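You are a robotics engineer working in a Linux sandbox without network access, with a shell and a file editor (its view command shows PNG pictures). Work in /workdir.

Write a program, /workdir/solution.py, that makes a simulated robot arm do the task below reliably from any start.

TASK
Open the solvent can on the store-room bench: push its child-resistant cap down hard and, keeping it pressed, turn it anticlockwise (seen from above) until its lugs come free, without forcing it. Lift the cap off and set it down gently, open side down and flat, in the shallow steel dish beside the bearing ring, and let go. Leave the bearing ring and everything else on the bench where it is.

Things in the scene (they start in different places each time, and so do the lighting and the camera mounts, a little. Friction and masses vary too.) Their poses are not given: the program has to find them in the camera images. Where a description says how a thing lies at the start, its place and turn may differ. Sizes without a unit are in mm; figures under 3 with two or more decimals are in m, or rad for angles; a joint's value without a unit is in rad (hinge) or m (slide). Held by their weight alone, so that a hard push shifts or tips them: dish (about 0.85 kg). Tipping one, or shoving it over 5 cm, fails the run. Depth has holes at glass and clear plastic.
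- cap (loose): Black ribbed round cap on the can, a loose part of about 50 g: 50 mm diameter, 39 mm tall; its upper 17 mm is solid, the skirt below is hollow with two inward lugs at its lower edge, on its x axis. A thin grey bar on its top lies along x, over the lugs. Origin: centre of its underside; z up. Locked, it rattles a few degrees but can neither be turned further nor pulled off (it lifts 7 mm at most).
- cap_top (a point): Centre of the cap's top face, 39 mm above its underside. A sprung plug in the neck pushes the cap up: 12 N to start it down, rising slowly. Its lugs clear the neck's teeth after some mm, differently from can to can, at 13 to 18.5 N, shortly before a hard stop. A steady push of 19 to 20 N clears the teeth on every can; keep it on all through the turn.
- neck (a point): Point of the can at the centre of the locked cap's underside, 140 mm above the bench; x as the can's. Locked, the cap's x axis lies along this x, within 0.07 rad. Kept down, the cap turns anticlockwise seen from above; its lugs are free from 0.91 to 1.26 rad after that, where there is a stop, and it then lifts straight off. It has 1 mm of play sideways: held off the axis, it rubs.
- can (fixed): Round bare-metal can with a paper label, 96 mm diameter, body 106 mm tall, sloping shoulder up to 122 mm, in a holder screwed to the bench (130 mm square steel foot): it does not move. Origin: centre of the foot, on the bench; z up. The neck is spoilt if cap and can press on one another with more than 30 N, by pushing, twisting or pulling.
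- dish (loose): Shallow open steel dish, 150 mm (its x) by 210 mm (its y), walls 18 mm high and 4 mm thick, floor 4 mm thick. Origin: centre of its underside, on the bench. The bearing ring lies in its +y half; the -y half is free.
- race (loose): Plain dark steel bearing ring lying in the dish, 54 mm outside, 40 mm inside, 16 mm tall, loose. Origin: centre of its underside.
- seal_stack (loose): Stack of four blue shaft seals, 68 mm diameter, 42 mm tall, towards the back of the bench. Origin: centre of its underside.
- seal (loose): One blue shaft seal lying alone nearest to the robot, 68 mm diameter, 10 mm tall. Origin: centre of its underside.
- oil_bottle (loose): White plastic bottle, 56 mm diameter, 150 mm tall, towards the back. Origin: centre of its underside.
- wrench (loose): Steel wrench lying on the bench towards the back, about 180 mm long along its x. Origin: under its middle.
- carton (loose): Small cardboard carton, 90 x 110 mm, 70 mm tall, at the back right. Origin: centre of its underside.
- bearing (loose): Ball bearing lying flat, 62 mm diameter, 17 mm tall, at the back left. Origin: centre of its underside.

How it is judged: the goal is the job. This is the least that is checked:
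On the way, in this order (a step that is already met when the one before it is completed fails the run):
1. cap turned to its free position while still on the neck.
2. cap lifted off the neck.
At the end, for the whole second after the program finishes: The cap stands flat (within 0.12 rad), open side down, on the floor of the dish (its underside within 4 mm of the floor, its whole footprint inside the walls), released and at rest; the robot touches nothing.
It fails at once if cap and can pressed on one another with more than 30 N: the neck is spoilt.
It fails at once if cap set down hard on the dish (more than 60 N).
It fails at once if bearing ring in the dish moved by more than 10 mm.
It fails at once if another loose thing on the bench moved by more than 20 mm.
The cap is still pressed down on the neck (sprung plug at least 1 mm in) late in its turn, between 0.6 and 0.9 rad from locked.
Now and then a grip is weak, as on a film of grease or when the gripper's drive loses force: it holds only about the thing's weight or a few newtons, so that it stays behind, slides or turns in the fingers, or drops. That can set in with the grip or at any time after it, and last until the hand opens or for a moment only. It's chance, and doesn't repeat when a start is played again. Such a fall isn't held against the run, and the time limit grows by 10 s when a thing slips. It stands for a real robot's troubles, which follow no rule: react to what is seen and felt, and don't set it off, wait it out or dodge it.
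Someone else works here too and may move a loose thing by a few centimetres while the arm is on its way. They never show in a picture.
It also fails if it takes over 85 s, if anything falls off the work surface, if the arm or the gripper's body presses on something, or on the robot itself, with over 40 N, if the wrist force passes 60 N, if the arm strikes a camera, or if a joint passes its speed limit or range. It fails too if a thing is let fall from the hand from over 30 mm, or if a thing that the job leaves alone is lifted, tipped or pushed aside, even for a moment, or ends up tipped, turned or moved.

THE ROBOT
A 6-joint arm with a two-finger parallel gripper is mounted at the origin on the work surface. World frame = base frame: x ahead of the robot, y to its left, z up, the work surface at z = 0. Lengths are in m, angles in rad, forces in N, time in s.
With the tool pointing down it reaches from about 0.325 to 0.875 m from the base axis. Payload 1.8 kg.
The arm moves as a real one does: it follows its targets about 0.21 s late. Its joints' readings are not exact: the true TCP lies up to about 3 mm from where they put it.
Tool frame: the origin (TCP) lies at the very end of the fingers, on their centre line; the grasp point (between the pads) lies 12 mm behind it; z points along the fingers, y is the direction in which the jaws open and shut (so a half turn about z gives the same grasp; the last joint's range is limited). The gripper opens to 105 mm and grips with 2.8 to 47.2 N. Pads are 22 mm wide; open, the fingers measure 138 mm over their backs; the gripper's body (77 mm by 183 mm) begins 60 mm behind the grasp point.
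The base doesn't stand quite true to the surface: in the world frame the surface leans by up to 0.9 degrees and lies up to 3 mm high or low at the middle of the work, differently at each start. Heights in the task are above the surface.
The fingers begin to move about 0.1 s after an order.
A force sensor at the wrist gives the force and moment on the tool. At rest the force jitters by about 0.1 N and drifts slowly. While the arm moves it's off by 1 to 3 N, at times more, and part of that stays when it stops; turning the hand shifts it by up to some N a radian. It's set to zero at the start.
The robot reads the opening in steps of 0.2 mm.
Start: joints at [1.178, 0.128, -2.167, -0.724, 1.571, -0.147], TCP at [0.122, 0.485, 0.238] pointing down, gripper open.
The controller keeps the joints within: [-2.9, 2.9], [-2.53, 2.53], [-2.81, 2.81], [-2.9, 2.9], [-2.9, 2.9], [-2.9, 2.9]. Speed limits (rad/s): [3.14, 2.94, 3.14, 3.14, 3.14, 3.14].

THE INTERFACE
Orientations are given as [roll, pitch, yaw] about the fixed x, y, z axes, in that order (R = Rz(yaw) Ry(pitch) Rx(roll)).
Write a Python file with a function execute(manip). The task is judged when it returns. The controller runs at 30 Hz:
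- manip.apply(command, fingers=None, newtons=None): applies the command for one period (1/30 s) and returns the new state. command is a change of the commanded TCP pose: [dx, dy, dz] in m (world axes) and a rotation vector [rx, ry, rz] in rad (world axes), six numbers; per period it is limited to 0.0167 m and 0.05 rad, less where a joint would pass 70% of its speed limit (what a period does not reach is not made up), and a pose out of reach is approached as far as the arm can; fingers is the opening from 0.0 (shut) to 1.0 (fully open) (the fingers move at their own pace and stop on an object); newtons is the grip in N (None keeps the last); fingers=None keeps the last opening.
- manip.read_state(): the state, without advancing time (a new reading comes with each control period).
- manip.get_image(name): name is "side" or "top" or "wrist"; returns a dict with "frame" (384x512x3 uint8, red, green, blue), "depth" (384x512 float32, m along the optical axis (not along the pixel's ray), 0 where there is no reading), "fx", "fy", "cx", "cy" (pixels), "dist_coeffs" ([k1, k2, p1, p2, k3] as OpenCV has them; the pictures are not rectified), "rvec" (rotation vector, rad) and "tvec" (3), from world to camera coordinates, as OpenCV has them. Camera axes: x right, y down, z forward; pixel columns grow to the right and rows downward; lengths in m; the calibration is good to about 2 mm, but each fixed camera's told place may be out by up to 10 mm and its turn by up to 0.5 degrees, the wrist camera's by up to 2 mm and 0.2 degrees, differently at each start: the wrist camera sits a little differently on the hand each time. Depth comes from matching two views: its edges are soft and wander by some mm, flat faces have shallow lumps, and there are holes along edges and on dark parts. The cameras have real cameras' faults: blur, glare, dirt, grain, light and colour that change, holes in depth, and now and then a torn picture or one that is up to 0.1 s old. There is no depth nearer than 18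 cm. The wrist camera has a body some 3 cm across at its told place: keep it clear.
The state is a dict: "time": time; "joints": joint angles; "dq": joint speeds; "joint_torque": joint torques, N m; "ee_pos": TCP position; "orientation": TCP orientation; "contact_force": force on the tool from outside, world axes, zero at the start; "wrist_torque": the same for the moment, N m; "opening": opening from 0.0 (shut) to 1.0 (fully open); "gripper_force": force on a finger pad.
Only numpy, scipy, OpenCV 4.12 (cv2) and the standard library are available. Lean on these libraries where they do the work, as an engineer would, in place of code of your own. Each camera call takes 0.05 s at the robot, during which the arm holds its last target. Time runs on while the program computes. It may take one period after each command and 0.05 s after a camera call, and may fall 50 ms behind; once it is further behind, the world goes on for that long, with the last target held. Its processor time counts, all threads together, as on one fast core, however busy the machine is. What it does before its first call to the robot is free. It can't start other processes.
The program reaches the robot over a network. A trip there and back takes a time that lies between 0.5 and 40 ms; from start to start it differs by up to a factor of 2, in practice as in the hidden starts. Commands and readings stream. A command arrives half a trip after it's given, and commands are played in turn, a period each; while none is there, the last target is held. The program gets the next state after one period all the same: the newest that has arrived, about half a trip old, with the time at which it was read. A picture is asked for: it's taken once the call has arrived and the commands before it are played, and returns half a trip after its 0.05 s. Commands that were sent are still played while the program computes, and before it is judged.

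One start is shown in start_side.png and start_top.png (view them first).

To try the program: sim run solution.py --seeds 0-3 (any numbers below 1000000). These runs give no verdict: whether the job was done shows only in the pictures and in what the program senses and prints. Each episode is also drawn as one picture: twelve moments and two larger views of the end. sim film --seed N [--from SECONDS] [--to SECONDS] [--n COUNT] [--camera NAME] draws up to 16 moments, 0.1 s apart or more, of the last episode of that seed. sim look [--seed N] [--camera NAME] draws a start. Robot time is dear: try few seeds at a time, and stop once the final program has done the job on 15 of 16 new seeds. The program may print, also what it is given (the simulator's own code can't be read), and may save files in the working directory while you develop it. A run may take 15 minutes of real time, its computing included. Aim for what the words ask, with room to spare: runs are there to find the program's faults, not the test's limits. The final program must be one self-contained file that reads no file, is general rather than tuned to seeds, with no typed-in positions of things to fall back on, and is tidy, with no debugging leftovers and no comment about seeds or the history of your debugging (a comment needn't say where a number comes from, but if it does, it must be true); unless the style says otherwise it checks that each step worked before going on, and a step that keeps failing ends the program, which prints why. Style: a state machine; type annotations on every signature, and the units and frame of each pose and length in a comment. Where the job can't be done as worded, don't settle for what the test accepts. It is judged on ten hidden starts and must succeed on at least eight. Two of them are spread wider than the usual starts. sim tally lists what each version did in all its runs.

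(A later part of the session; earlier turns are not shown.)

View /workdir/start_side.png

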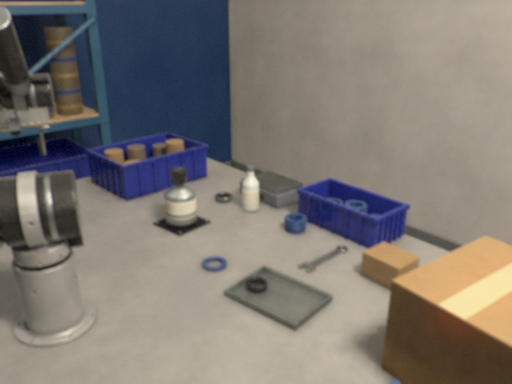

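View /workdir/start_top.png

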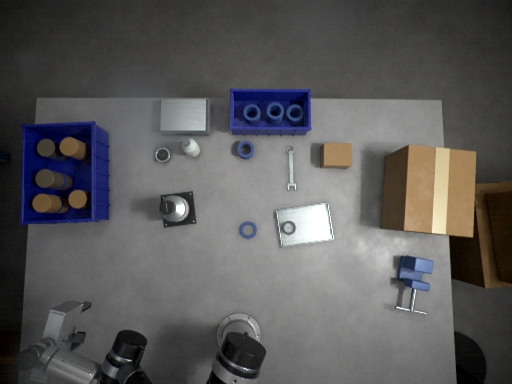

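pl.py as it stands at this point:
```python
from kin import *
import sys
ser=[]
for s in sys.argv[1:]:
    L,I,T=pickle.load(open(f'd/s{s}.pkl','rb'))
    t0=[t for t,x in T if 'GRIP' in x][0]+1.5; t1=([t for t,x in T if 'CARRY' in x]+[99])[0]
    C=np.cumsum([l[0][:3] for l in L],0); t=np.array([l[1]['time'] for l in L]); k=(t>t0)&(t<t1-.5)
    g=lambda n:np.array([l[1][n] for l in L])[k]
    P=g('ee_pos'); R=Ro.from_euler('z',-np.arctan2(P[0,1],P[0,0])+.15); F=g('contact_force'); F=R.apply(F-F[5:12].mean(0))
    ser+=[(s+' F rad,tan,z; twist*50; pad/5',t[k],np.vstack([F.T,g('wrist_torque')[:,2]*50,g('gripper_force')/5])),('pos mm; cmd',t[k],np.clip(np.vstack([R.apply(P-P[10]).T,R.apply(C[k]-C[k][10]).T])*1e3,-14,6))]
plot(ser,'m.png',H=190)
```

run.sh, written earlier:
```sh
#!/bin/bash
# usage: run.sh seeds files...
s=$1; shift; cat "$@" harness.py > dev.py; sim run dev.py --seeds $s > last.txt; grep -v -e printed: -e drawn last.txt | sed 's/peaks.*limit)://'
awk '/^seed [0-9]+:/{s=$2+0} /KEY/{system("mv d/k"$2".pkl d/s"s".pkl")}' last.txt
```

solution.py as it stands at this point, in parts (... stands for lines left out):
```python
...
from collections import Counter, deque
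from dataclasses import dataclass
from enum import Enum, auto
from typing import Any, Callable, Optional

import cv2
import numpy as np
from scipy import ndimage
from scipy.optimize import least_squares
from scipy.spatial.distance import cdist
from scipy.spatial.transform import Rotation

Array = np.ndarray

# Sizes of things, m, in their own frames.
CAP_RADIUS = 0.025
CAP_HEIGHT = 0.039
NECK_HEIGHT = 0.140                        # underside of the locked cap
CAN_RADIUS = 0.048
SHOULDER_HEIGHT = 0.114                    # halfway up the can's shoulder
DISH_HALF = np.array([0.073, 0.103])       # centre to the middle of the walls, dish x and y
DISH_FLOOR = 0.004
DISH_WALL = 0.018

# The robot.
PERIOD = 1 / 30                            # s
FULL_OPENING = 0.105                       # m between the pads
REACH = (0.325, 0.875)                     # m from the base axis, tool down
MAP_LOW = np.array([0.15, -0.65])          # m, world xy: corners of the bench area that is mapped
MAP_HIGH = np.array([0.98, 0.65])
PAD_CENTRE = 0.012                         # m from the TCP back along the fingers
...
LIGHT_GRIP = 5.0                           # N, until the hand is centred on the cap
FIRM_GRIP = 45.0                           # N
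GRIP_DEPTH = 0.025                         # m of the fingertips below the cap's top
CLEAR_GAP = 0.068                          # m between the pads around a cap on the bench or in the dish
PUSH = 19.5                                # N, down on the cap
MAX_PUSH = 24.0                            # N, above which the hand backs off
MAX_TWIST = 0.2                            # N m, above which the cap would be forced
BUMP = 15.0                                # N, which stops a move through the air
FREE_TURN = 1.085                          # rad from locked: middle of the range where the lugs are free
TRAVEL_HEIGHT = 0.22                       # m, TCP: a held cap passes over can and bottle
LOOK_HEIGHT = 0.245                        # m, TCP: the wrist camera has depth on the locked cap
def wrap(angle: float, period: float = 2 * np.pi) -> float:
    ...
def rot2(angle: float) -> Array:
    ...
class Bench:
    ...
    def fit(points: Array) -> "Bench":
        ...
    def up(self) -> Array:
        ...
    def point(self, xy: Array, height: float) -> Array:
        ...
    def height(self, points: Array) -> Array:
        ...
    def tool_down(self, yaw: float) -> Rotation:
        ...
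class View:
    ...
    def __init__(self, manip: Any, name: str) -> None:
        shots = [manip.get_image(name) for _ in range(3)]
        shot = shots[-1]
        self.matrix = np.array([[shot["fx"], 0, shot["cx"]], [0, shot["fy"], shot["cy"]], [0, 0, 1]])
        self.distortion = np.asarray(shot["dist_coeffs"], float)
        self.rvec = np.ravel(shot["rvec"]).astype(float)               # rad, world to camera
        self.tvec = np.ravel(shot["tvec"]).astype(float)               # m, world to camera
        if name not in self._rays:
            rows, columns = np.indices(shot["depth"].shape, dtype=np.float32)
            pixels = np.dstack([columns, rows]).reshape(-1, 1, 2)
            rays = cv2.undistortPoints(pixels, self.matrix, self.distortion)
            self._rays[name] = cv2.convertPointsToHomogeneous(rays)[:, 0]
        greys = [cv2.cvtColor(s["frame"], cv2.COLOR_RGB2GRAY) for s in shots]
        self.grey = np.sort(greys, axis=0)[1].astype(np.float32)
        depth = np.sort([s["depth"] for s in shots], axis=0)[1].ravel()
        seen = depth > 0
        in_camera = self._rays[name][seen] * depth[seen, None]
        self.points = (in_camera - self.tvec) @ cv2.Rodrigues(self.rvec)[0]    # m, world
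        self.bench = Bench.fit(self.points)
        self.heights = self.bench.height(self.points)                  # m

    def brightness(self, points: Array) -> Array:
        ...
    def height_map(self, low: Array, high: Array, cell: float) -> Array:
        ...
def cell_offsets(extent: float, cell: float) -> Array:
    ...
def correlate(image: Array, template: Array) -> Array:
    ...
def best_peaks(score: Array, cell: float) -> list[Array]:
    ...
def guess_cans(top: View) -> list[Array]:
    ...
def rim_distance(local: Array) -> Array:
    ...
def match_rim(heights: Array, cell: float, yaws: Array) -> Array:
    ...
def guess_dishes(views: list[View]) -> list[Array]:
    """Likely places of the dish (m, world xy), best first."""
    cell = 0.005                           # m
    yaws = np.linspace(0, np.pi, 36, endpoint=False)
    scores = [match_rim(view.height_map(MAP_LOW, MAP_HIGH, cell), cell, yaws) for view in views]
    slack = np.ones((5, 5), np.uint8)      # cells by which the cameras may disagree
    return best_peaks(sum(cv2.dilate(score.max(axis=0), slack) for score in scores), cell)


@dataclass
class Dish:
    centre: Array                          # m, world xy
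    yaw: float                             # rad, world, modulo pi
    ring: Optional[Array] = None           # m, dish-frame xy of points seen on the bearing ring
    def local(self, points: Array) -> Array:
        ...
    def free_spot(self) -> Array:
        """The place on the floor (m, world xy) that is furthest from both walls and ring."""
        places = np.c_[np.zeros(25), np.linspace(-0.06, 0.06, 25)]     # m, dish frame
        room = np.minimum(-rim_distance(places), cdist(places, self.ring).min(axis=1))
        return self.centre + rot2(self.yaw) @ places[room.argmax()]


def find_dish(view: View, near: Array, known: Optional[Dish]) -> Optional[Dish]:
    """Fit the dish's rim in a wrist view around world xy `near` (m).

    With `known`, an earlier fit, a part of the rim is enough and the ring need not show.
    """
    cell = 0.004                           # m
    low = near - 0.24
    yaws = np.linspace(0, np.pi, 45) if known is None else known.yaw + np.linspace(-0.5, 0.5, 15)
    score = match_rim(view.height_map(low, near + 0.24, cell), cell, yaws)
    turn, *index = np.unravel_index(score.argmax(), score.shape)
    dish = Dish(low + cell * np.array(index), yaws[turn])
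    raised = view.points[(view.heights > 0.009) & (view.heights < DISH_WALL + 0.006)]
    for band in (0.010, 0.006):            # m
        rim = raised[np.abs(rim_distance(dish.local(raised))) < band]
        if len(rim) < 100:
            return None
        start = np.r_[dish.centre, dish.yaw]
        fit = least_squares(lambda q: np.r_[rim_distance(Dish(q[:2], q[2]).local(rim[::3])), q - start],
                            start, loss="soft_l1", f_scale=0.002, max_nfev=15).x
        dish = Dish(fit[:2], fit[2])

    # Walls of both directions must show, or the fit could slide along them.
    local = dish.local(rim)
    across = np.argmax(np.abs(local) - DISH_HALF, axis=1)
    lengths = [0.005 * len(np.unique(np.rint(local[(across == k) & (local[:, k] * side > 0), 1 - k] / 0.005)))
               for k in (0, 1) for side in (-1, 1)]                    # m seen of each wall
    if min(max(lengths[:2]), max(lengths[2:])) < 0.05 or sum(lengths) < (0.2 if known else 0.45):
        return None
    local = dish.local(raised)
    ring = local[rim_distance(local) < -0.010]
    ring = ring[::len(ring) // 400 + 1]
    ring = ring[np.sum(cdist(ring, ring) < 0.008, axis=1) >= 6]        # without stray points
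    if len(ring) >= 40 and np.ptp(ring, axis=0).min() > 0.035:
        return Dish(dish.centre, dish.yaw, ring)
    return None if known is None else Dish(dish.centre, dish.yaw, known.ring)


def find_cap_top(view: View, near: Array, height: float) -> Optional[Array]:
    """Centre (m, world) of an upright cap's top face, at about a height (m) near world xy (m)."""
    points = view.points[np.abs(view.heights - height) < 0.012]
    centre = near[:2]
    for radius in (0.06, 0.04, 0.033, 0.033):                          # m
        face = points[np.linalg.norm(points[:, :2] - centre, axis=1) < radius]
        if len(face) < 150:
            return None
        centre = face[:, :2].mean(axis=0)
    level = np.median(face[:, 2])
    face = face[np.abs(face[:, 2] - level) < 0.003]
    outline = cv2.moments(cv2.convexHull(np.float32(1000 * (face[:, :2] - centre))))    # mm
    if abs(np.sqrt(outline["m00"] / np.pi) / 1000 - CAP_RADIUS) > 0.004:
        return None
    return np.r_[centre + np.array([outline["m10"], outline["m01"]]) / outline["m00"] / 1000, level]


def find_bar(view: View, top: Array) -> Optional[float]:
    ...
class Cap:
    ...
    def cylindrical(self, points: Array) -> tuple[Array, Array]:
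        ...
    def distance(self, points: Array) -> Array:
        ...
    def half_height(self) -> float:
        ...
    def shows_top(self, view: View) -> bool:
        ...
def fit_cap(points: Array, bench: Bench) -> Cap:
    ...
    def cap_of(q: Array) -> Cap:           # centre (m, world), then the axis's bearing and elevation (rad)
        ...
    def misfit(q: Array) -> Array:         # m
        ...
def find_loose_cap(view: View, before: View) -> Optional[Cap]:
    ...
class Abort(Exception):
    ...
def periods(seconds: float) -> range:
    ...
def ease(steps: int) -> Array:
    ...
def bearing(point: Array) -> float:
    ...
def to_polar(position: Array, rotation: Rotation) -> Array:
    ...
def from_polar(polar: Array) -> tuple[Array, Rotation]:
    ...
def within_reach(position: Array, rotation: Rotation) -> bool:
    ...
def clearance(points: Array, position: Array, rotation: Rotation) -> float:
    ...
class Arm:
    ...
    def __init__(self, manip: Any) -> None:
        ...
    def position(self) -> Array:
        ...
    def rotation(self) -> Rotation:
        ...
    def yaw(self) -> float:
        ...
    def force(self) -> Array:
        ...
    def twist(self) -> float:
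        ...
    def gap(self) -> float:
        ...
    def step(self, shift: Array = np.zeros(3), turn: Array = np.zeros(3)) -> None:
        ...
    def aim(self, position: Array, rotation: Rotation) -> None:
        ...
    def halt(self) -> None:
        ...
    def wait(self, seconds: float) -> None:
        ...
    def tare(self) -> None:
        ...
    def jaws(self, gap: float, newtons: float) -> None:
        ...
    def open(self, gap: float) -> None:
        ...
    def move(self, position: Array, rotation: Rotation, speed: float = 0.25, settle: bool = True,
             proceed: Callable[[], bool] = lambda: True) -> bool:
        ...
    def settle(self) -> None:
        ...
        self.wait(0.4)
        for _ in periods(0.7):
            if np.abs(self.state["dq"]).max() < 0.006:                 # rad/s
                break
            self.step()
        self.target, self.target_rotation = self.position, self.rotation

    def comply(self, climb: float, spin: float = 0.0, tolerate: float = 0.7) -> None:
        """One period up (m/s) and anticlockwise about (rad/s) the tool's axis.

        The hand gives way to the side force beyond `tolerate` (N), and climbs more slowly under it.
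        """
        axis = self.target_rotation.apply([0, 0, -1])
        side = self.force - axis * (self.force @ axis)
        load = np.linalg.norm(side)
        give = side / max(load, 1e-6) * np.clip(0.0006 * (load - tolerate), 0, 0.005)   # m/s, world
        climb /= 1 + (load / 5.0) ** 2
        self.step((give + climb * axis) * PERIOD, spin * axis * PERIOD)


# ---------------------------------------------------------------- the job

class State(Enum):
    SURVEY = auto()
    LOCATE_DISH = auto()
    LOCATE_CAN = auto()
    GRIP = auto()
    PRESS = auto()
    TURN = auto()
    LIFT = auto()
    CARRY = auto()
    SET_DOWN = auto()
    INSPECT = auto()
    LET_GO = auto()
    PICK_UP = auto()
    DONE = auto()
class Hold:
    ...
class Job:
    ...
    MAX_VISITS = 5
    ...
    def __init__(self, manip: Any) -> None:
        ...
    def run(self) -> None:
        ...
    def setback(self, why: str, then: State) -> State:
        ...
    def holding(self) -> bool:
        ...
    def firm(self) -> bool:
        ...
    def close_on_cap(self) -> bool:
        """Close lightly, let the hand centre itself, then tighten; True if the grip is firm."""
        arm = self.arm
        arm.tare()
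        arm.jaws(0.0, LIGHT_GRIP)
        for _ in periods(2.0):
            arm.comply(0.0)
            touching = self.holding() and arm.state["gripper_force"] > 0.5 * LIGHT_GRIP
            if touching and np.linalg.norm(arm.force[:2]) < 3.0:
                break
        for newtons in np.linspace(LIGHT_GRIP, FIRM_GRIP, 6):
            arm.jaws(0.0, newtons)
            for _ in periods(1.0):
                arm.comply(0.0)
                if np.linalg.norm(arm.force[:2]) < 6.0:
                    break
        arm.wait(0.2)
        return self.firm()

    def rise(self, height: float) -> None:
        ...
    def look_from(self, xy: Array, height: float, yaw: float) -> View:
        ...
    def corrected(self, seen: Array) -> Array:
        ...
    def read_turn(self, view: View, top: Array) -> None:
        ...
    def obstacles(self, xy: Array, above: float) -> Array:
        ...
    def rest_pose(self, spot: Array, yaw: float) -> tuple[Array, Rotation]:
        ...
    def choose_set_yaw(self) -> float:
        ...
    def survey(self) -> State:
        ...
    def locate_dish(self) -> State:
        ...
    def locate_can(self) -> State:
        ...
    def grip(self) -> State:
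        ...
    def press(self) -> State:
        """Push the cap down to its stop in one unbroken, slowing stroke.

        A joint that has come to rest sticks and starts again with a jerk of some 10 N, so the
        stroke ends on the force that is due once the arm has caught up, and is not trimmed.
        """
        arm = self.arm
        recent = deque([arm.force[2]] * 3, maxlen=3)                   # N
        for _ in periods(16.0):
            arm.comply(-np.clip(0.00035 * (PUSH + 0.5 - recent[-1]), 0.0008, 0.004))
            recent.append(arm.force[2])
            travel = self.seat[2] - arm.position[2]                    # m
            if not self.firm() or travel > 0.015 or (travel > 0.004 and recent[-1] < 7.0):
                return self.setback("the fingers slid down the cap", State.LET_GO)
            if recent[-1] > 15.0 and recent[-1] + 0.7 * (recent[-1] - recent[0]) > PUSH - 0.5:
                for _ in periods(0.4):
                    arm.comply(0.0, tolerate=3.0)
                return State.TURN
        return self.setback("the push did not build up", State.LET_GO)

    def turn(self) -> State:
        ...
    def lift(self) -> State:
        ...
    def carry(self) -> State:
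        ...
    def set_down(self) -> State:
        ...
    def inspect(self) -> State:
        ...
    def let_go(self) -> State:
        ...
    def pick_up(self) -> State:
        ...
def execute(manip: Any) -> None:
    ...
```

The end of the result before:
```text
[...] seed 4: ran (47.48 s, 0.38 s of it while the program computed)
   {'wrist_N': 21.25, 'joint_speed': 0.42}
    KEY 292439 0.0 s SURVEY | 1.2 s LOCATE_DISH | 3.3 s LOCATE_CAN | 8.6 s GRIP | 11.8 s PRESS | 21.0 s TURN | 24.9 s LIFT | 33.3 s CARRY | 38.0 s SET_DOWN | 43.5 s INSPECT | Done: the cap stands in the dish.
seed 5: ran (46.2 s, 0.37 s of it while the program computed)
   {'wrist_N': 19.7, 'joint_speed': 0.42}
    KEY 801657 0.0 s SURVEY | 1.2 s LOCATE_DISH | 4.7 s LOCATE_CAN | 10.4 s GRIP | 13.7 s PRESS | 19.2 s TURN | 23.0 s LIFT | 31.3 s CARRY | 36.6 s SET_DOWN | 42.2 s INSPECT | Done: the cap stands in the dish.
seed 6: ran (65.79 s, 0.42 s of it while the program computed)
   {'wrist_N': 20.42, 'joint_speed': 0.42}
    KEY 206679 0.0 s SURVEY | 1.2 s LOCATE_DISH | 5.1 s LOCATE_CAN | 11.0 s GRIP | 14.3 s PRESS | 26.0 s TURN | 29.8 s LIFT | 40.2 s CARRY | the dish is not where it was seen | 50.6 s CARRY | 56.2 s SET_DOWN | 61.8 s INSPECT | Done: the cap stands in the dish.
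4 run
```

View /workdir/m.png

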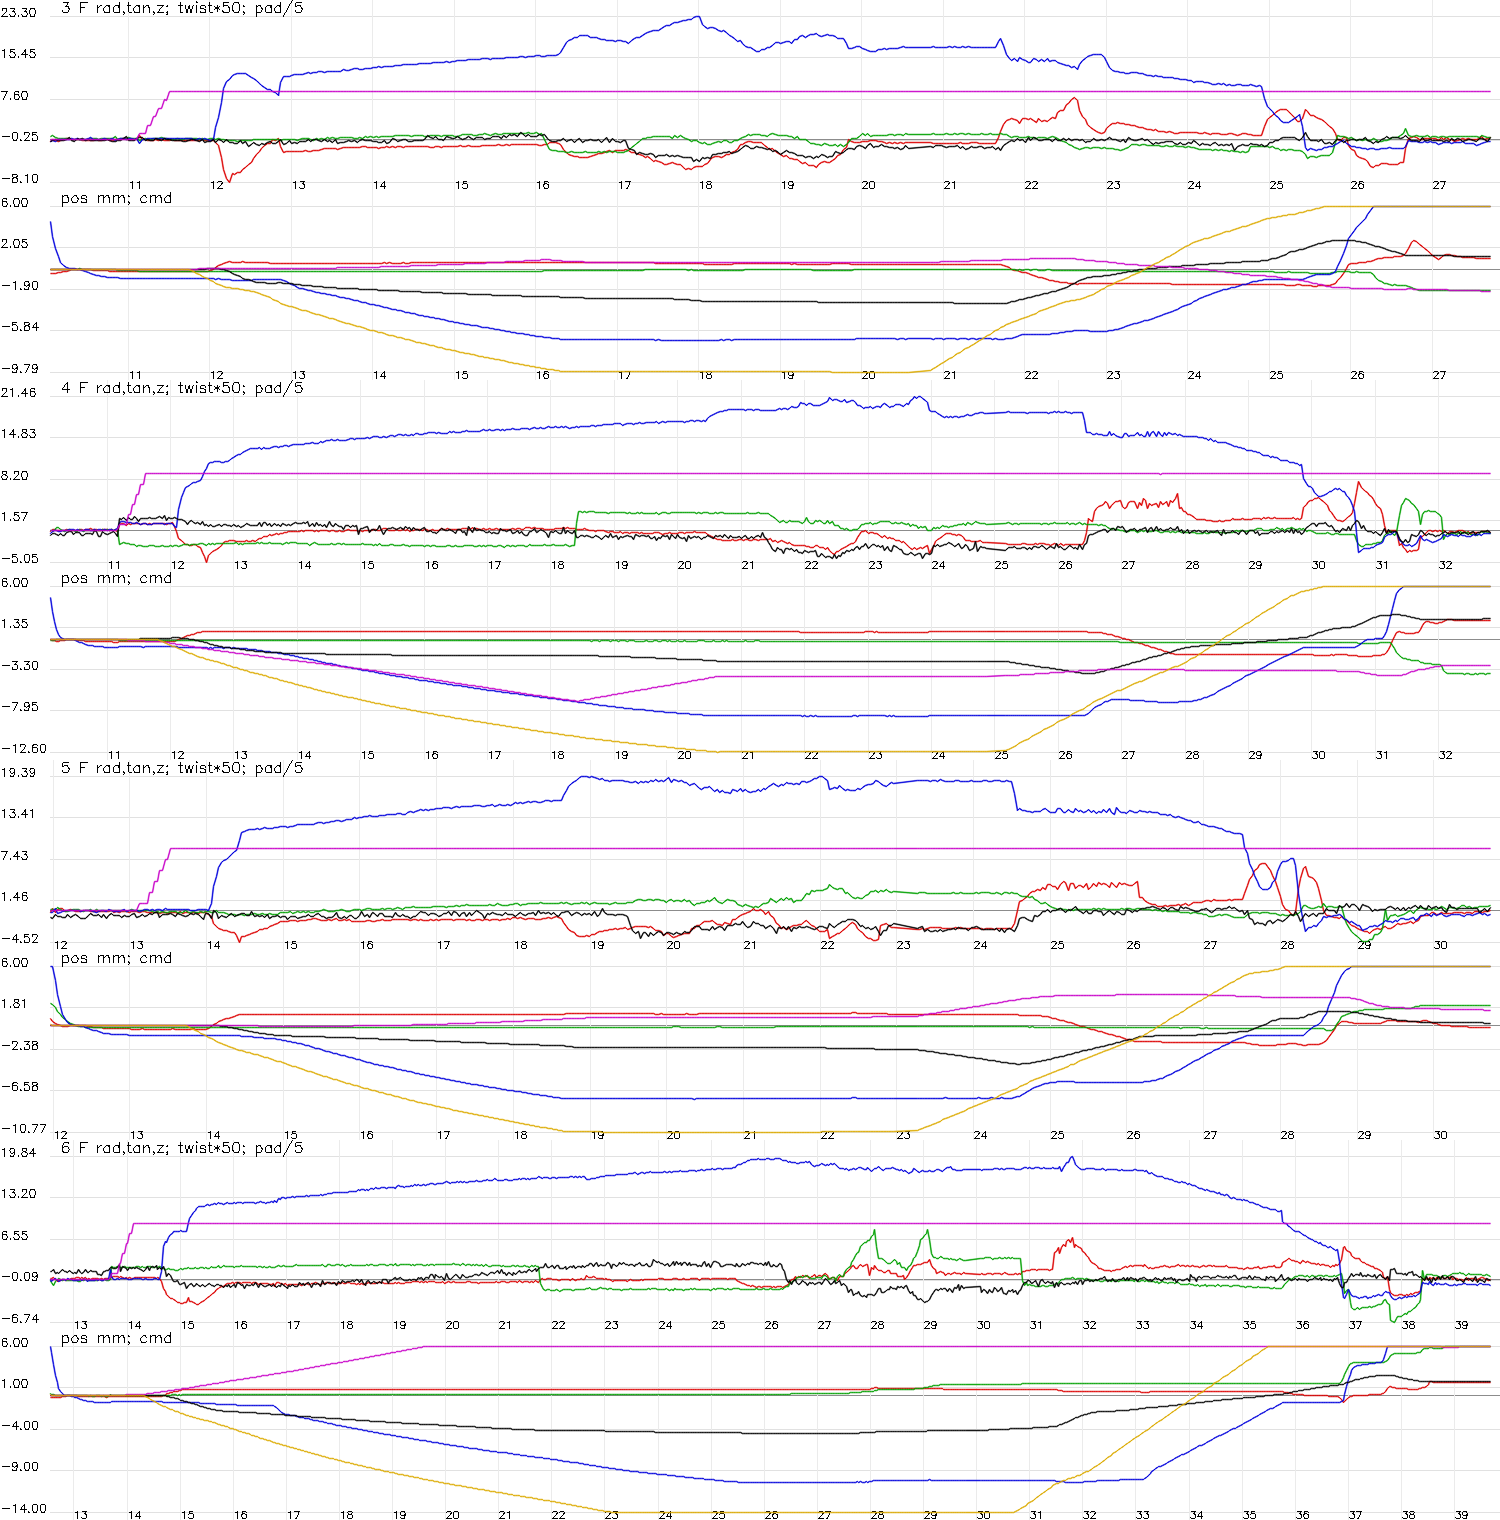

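```bash
cd /workdir; cat > rp.py <<'E'
from solution import *
import pickle,sys,viz
class M:
    def __init__(s,l): s.l=list(l)
    def get_image(s,n): return s.l.pop(0)
def load(s):
    L,I,T=pickle.load(open(f'd/s{s}.pkl','rb'))
    return L,[(I[k][0],I[k][1],View(M([i[2] for i in I[k:k+3]]),I[k][1]),I[k+2][2]) for k in range(0,len(I),3)],T
def show(V,name='m.png'):
    r=[np.vstack([v[3]['frame'][...,::-1],viz.hm(v[2].bench.height(viz.cloud(v[3])),-.005,.06)]) for v in V]
    while len(r)%4: r.append(r[0]*0)
    cv2.imwrite(name,np.vstack([np.hstack(r[k:k+4]) for k in range(0,len(r),4)]))
E
python3 -c "
from rp import *
L,V,T=load(6)
d=find_dish(V[2][2],guess_dishes([V[0][2],V[1][2]])[0],None)
for v in V[6:]:
    e=find_dish(v[2],d.centre,d); print(v[0],e and (e.centre,e.yaw,e.free_spot(),len(e.ring),np.ptp(e.ring,axis=0)),v[2].bench.abc); d=e or d
show([V[2]]+V[6:13])"
```

View /workdir/m.png

```text
44.1667 (array([ 0.54875435, -0.31582263]), np.float64(0.18286586773974783), array([ 0.55511905, -0.35023906]), 307, array([0.05485664, 0.05848363])) [-0.00918189  0.00670425  0.01078652]
46.7583 (array([ 0.5483836 , -0.31662421]), np.float64(0.18070640370052937), array([ 0.54568773, -0.30186845]), 301, array([0.07751039, 0.14358466])) [-0.00976643  0.00794331  0.01185907]
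48.0167 (array([ 0.54828382, -0.31598941]), np.float64(0.1837349538926027), array([ 0.55741897, -0.36514782]), 327, array([0.0884918 , 0.10103693])) [-0.00884721  0.00686614  0.01100787]
49.475 (array([ 0.54822281, -0.31675599]), np.float64(0.18282706050699885), array([ 0.55276806, -0.34133933]), 315, array([0.07667045, 0.15744474])) [-0.01102825  0.00979448  0.01358026]
51.5583 (array([ 0.54849013, -0.31548286]), np.float64(0.18283109513212567), array([ 0.55485363, -0.34989951]), 292, array([0.05428148, 0.05715678])) [-0.00878872  0.00672658  0.0105089 ]
53.6833 (array([ 0.5484107, -0.3165832]), np.float64(0.181789806197395), array([ 0.55202651, -0.33625364]), 296, array([0.09094362, 0.15581236])) [-0.00952515  0.00763462  0.01159915]
54.9083 (array([ 0.54840633, -0.31631514]), np.float64(0.18231973034970925), array([ 0.55928501, -0.37532069]), 297, array([0.07708579, 0.12670532])) [-0.00920969  0.00723306  0.01136941]
56.1667 (array([ 0.54841891, -0.31669824]), np.float64(0.18204782211501513), array([ 0.55928155, -0.37570674]), 297, array([0.07708579, 0.12670532])) [-0.01117129  0.0119211   0.01485298]
64.05 (array([ 0.54897652, -0.31581437]), np.float64(0.18176890635908713), array([ 0.55078422, -0.32564963]), 333, array([0.07976297, 0.17783002])) [-0.00861427  0.00669454  0.01052668]
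```

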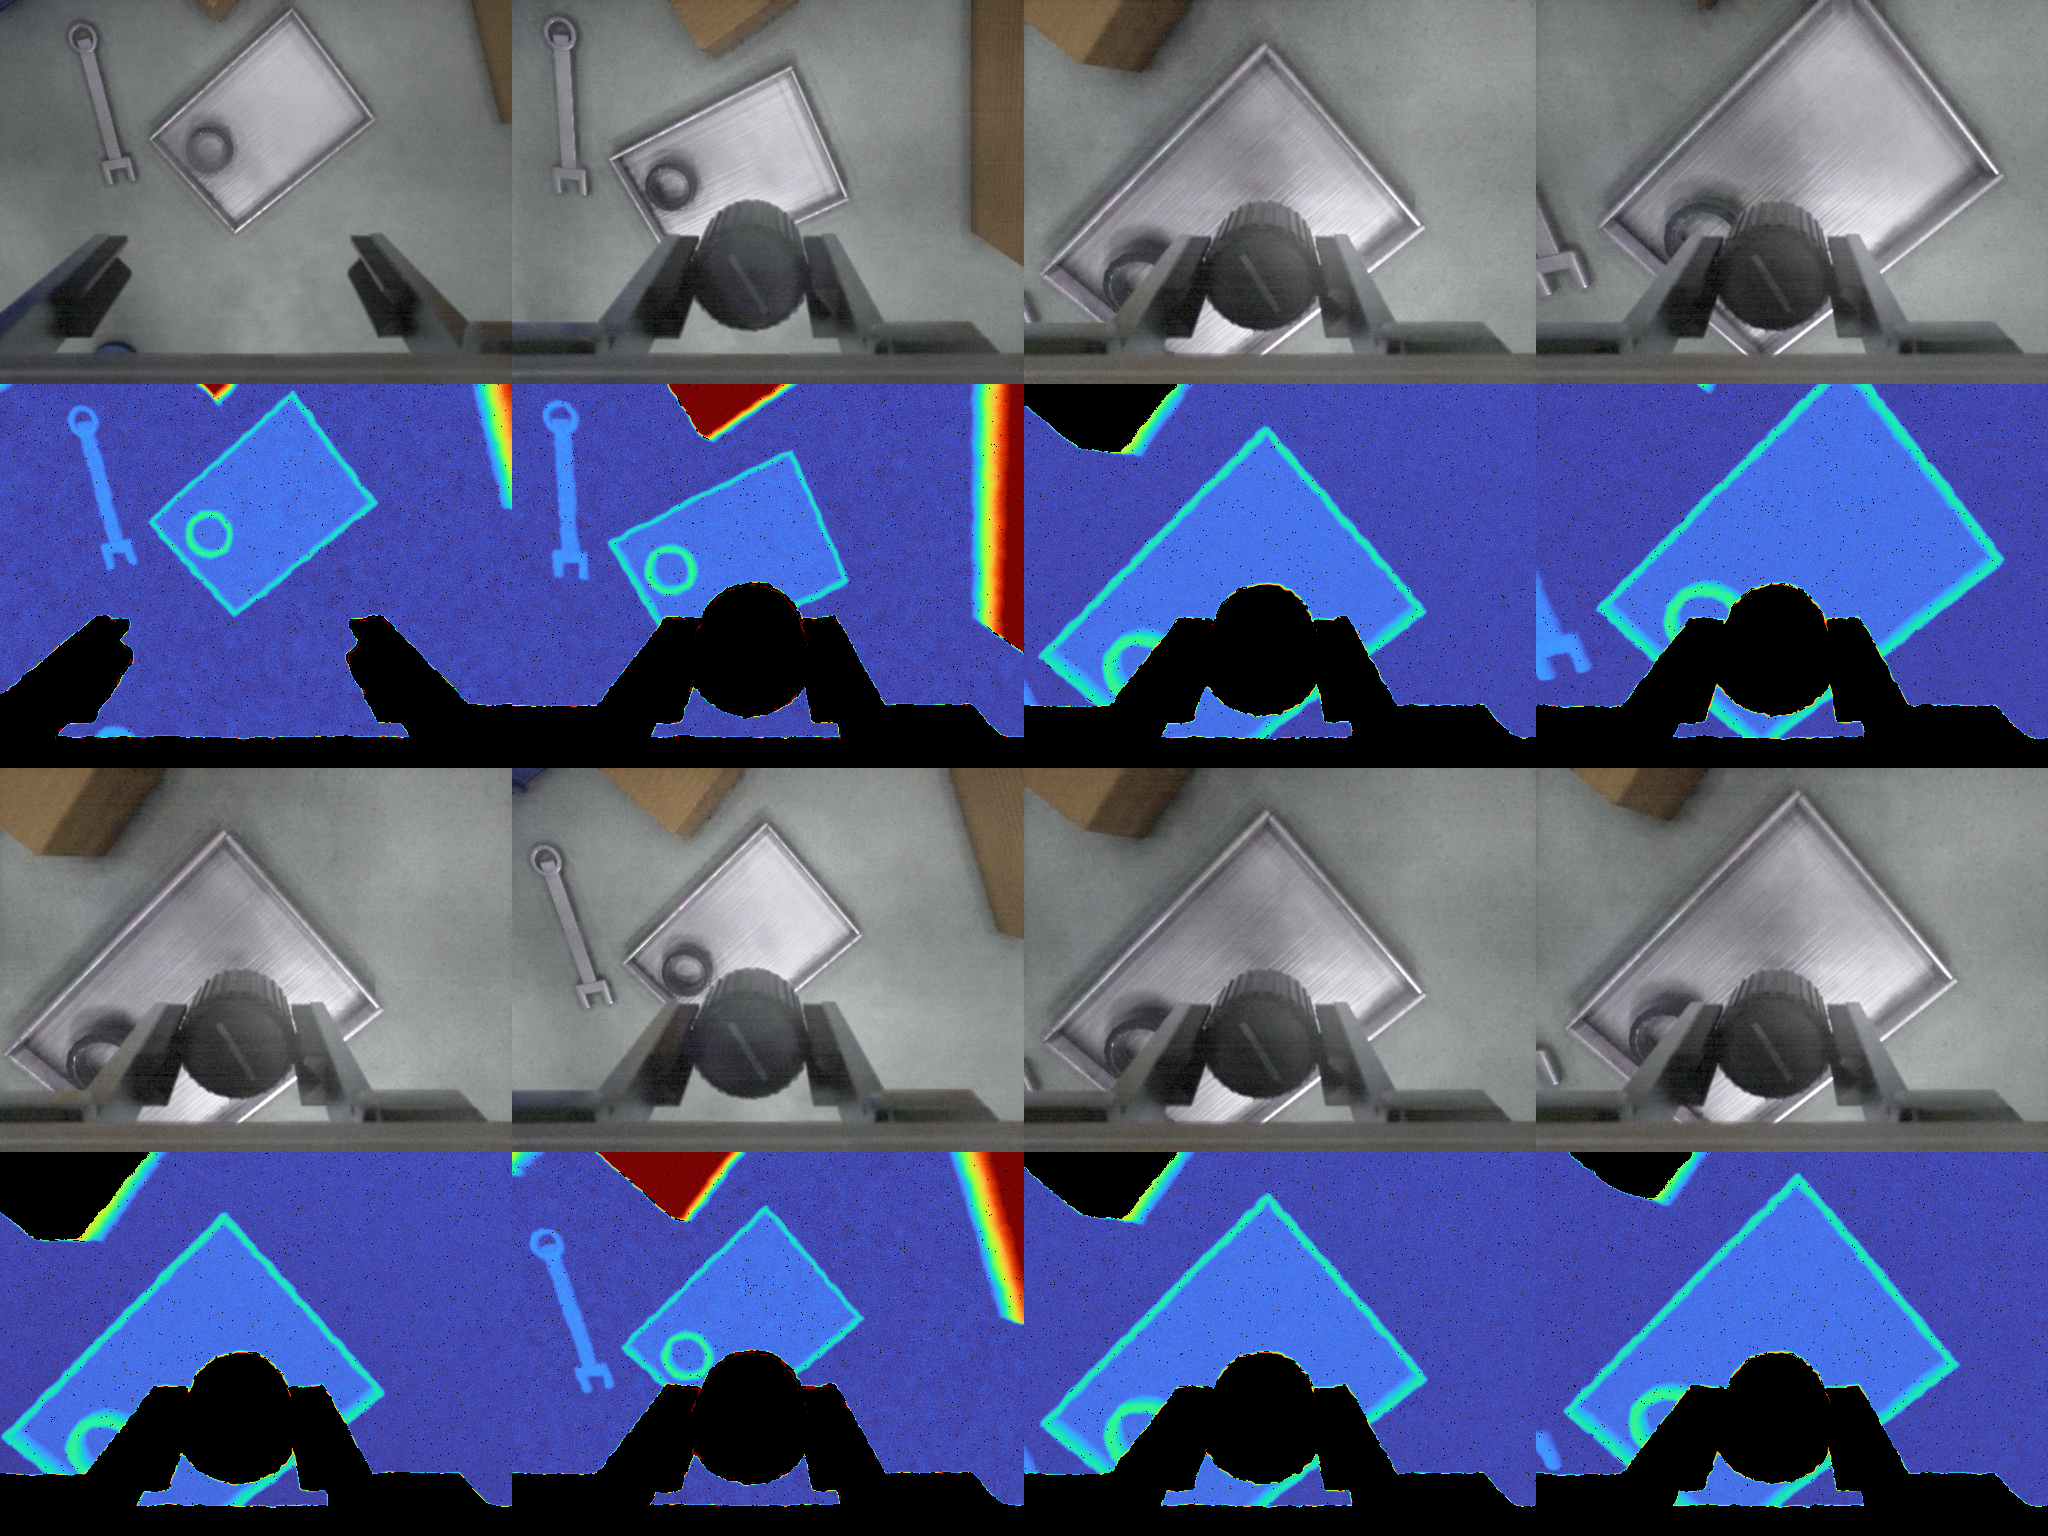

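```bash
cd /workdir; cat > ed.py <<'E'
s=open('solution.py').read()
def rep(a,b):
    global s
    assert s.count(a)==1,a
    s=s.replace(a,b)
def span(a,b,t):
    global s
    i=s.index(a); j=s.index(b,i); s=s[:i]+t+s[j:]
def save(): open('solution.py','w').write(s)
E
python3 - <<'E'
from ed import *
rep("from scipy.spatial.distance import cdist\n","")
rep("DISH_WALL = 0.018\n","DISH_WALL = 0.018\nRING_RADII = (0.020, 0.027)                # inside, outside\n")
rep('''axis=0)[1].ravel()
        seen = depth > 0
        in_camera = self._rays[name][seen] * depth[seen, None]''','''axis=0)[1]
        # Depth is wrong along the outline of what is too near to be measured, such as the fingers.
        blind = cv2.morphologyEx(np.uint8(depth <= 0), cv2.MORPH_OPEN, np.ones((15, 15), np.uint8))
        seen = (depth > 0) & (cv2.dilate(blind, np.ones((11, 11), np.uint8)) == 0)
        in_camera = self._rays[name][seen.ravel()] * depth[seen][:, None]''')
span("    ring: Optional[Array] = None","\n\n    def local","    ring: Optional[Array] = None           # m, dish-frame xy of the bearing ring's centre")
rep("cdist(places, self.ring).min(axis=1))","np.linalg.norm(places - self.ring, axis=1) - RING_RADII[1])")
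span("    local = dish.local(raised)\n    ring","def find_cap_top",'''    ring = find_ring(dish.local(raised))
    if ring is None and known is not None:
        ring = known.ring
    return None if ring is None else Dish(dish.centre, dish.yaw, ring)


''')
rep("def find_dish(",'''def find_ring(raised: Array) -> Optional[Array]:
    """Centre of the bearing ring among points that stand above the floor (all m, dish-frame xy)."""
    cell = 0.002                           # m
    index = np.rint((raised[rim_distance(raised) < -0.005] + DISH_HALF) / cell).astype(int)
    found = np.zeros(np.ceil(2 * DISH_HALF / cell).astype(int))
    found[tuple(index.T)] = 1
    radius = np.linalg.norm(cell_offsets(0.03, cell), axis=2)
    band = (radius > RING_RADII[0]) & (radius < RING_RADII[1])
    _, share, _, peak = cv2.minMaxLoc(correlate(found, band / band.sum()))
    return cell * np.array(peak[::-1]) - DISH_HALF if share > 0.55 else None


def find_dish(''')
span("    def comply","\n\n# ------",'''    def comply(self, climb: float, spin: float = 0.0, tolerate: float = 0.7) -> None:
        """One period up (m/s) and anticlockwise about (rad/s) the tool's axis.

        The hand gives way to the side force beyond `tolerate` (N), and climbs more slowly under it.
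        Across the arm more is tolerated: the base joint sticks, and would only be wound up.
        """
        axis = self.target_rotation.apply([0, 0, -1])
        along_arm = rot2(self.state["joints"][0])
        side = (self.force - axis * (self.force @ axis))[:2] @ along_arm       # N, along and across the arm
        excess = np.abs(side) - [tolerate, max(tolerate, 3.0)]
        give = along_arm @ (np.sign(side) * np.clip([0.0006, 0.001] * excess, 0, 0.005))    # m/s, world xy
        climb /= 1 + (np.linalg.norm(side) / 6.0) ** 3
        self.step((np.r_[give, 0] + climb * axis) * PERIOD, spin * axis * PERIOD)
''')
rep("np.linalg.norm(arm.force[:2]) < 3.0","np.linalg.norm(arm.force[:2]) < 4.0")
rep("0.00035 * (PUSH + 0.5 - recent[-1]), 0.0008, 0.004","0.00035 * (PUSH + 1.0 - recent[-1]), 0.0011, 0.0035")
rep("recent[-1] + 0.7 * (recent[-1] - recent[0]) > PUSH - 0.5","recent[-1] + 0.7 * (recent[-1] - recent[0]) > PUSH")
save()
E
python3 -c "
from rp import *
for s in (3,4,5,6):
  L,V,T=load(s)
  d=find_dish(V[2][2],guess_dishes([V[0][2],V[1][2]])[0],None)
  print(s,d.ring,[(e:=find_dish(v[2],d.centre,d)) and e.ring.round(3).tolist() for v in V[6:]])"
cat > f_drop.py <<'E'

def FAULT(L,T,c,f,n):
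    t=[t for t,x in T if 'CARRY' in x]
    if t:
        d=L[-1][1]['time']-t[0]
        if 1.7<d<2.0: f=.56
        elif 2.0<=d<2.1: f=0.
    return c,f,n
E
./run.sh 7-10 solution.py f_drop.py; python3 pl.py 7 8 9 10
```

View /workdir/m.png

```text
3 [-0.003 -0.065] [[-0.003, -0.065], [-0.003, -0.067], [-0.003, -0.067]]
4 [0.017 0.065] [[0.017, 0.065], [0.015, 0.065], [0.015, 0.065]]
5 [ 0.005 -0.069] [[0.005, -0.067], [0.005, -0.069], [0.005, -0.067]]
6 [0.019 0.061] [[0.019, 0.061], [0.019, 0.061], [0.019, 0.061], [0.019, 0.061], [0.021, 0.061], [0.019, 0.061], [0.019, 0.061], [0.019, 0.061], [0.019, 0.061]]
seed 7: stopped at 85.00 s: out of time (85.0 s, 0.46 s of it while the program computed)
   {'wrist_N': 24.69, 'joint_speed': 0.46}
seed 8: ran (70.26 s, 0.48 s of it while the program computed)
   {'wrist_N': 25.85, 'joint_speed': 0.44}
    KEY 440090 0.0 s SURVEY | 1.2 s LOCATE_DISH | 4.7 s LOCATE_CAN | 10.9 s GRIP | 14.2 s PRESS | 23.8 s TURN | 29.3 s LIFT | 36.9 s CARRY | the cap fell from the hand | 39.5 s INSPECT | the cap does not stand in the dish | 45.2 s PICK_UP | 53.1 s CARRY | 59.4 s SET_DOWN | 65.5 s INSPECT | Done: the cap stands in the dish.
seed 9: ran (41.68 s, 0.38 s of it while the program computed)
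   {'wrist_N': 22.52, 'joint_speed': 0.42}
    KEY 496124 0.0 s SURVEY | 1.2 s LOCATE_DISH | 3.8 s LOCATE_CAN | 8.5 s GRIP | 11.9 s PRESS | 15.8 s TURN | 19.6 s LIFT | 26.2 s CARRY | the cap fell from the hand | 30.6 s INSPECT | the cap does not stand in the dish | 36.4 s PICK_UP | Stopped: the hand ran into something.
seed 10: stopped at 85.00 s: out of time (85.0 s, 0.45 s of it while the program computed)
   {'wrist_N': 21.67, 'joint_speed': 0.43}
4 run
Traceback (most recent call last):
  File "/workdir/pl.py", line 5, in <module>
    L,I,T=pickle.load(open(f'd/s{s}.pkl','rb'))
                      ~~~~^^^^^^^^^^^^^^^^^^^^
FileNotFoundError: [Errno 2] No such file or directory: 'd/s7.pkl'
```

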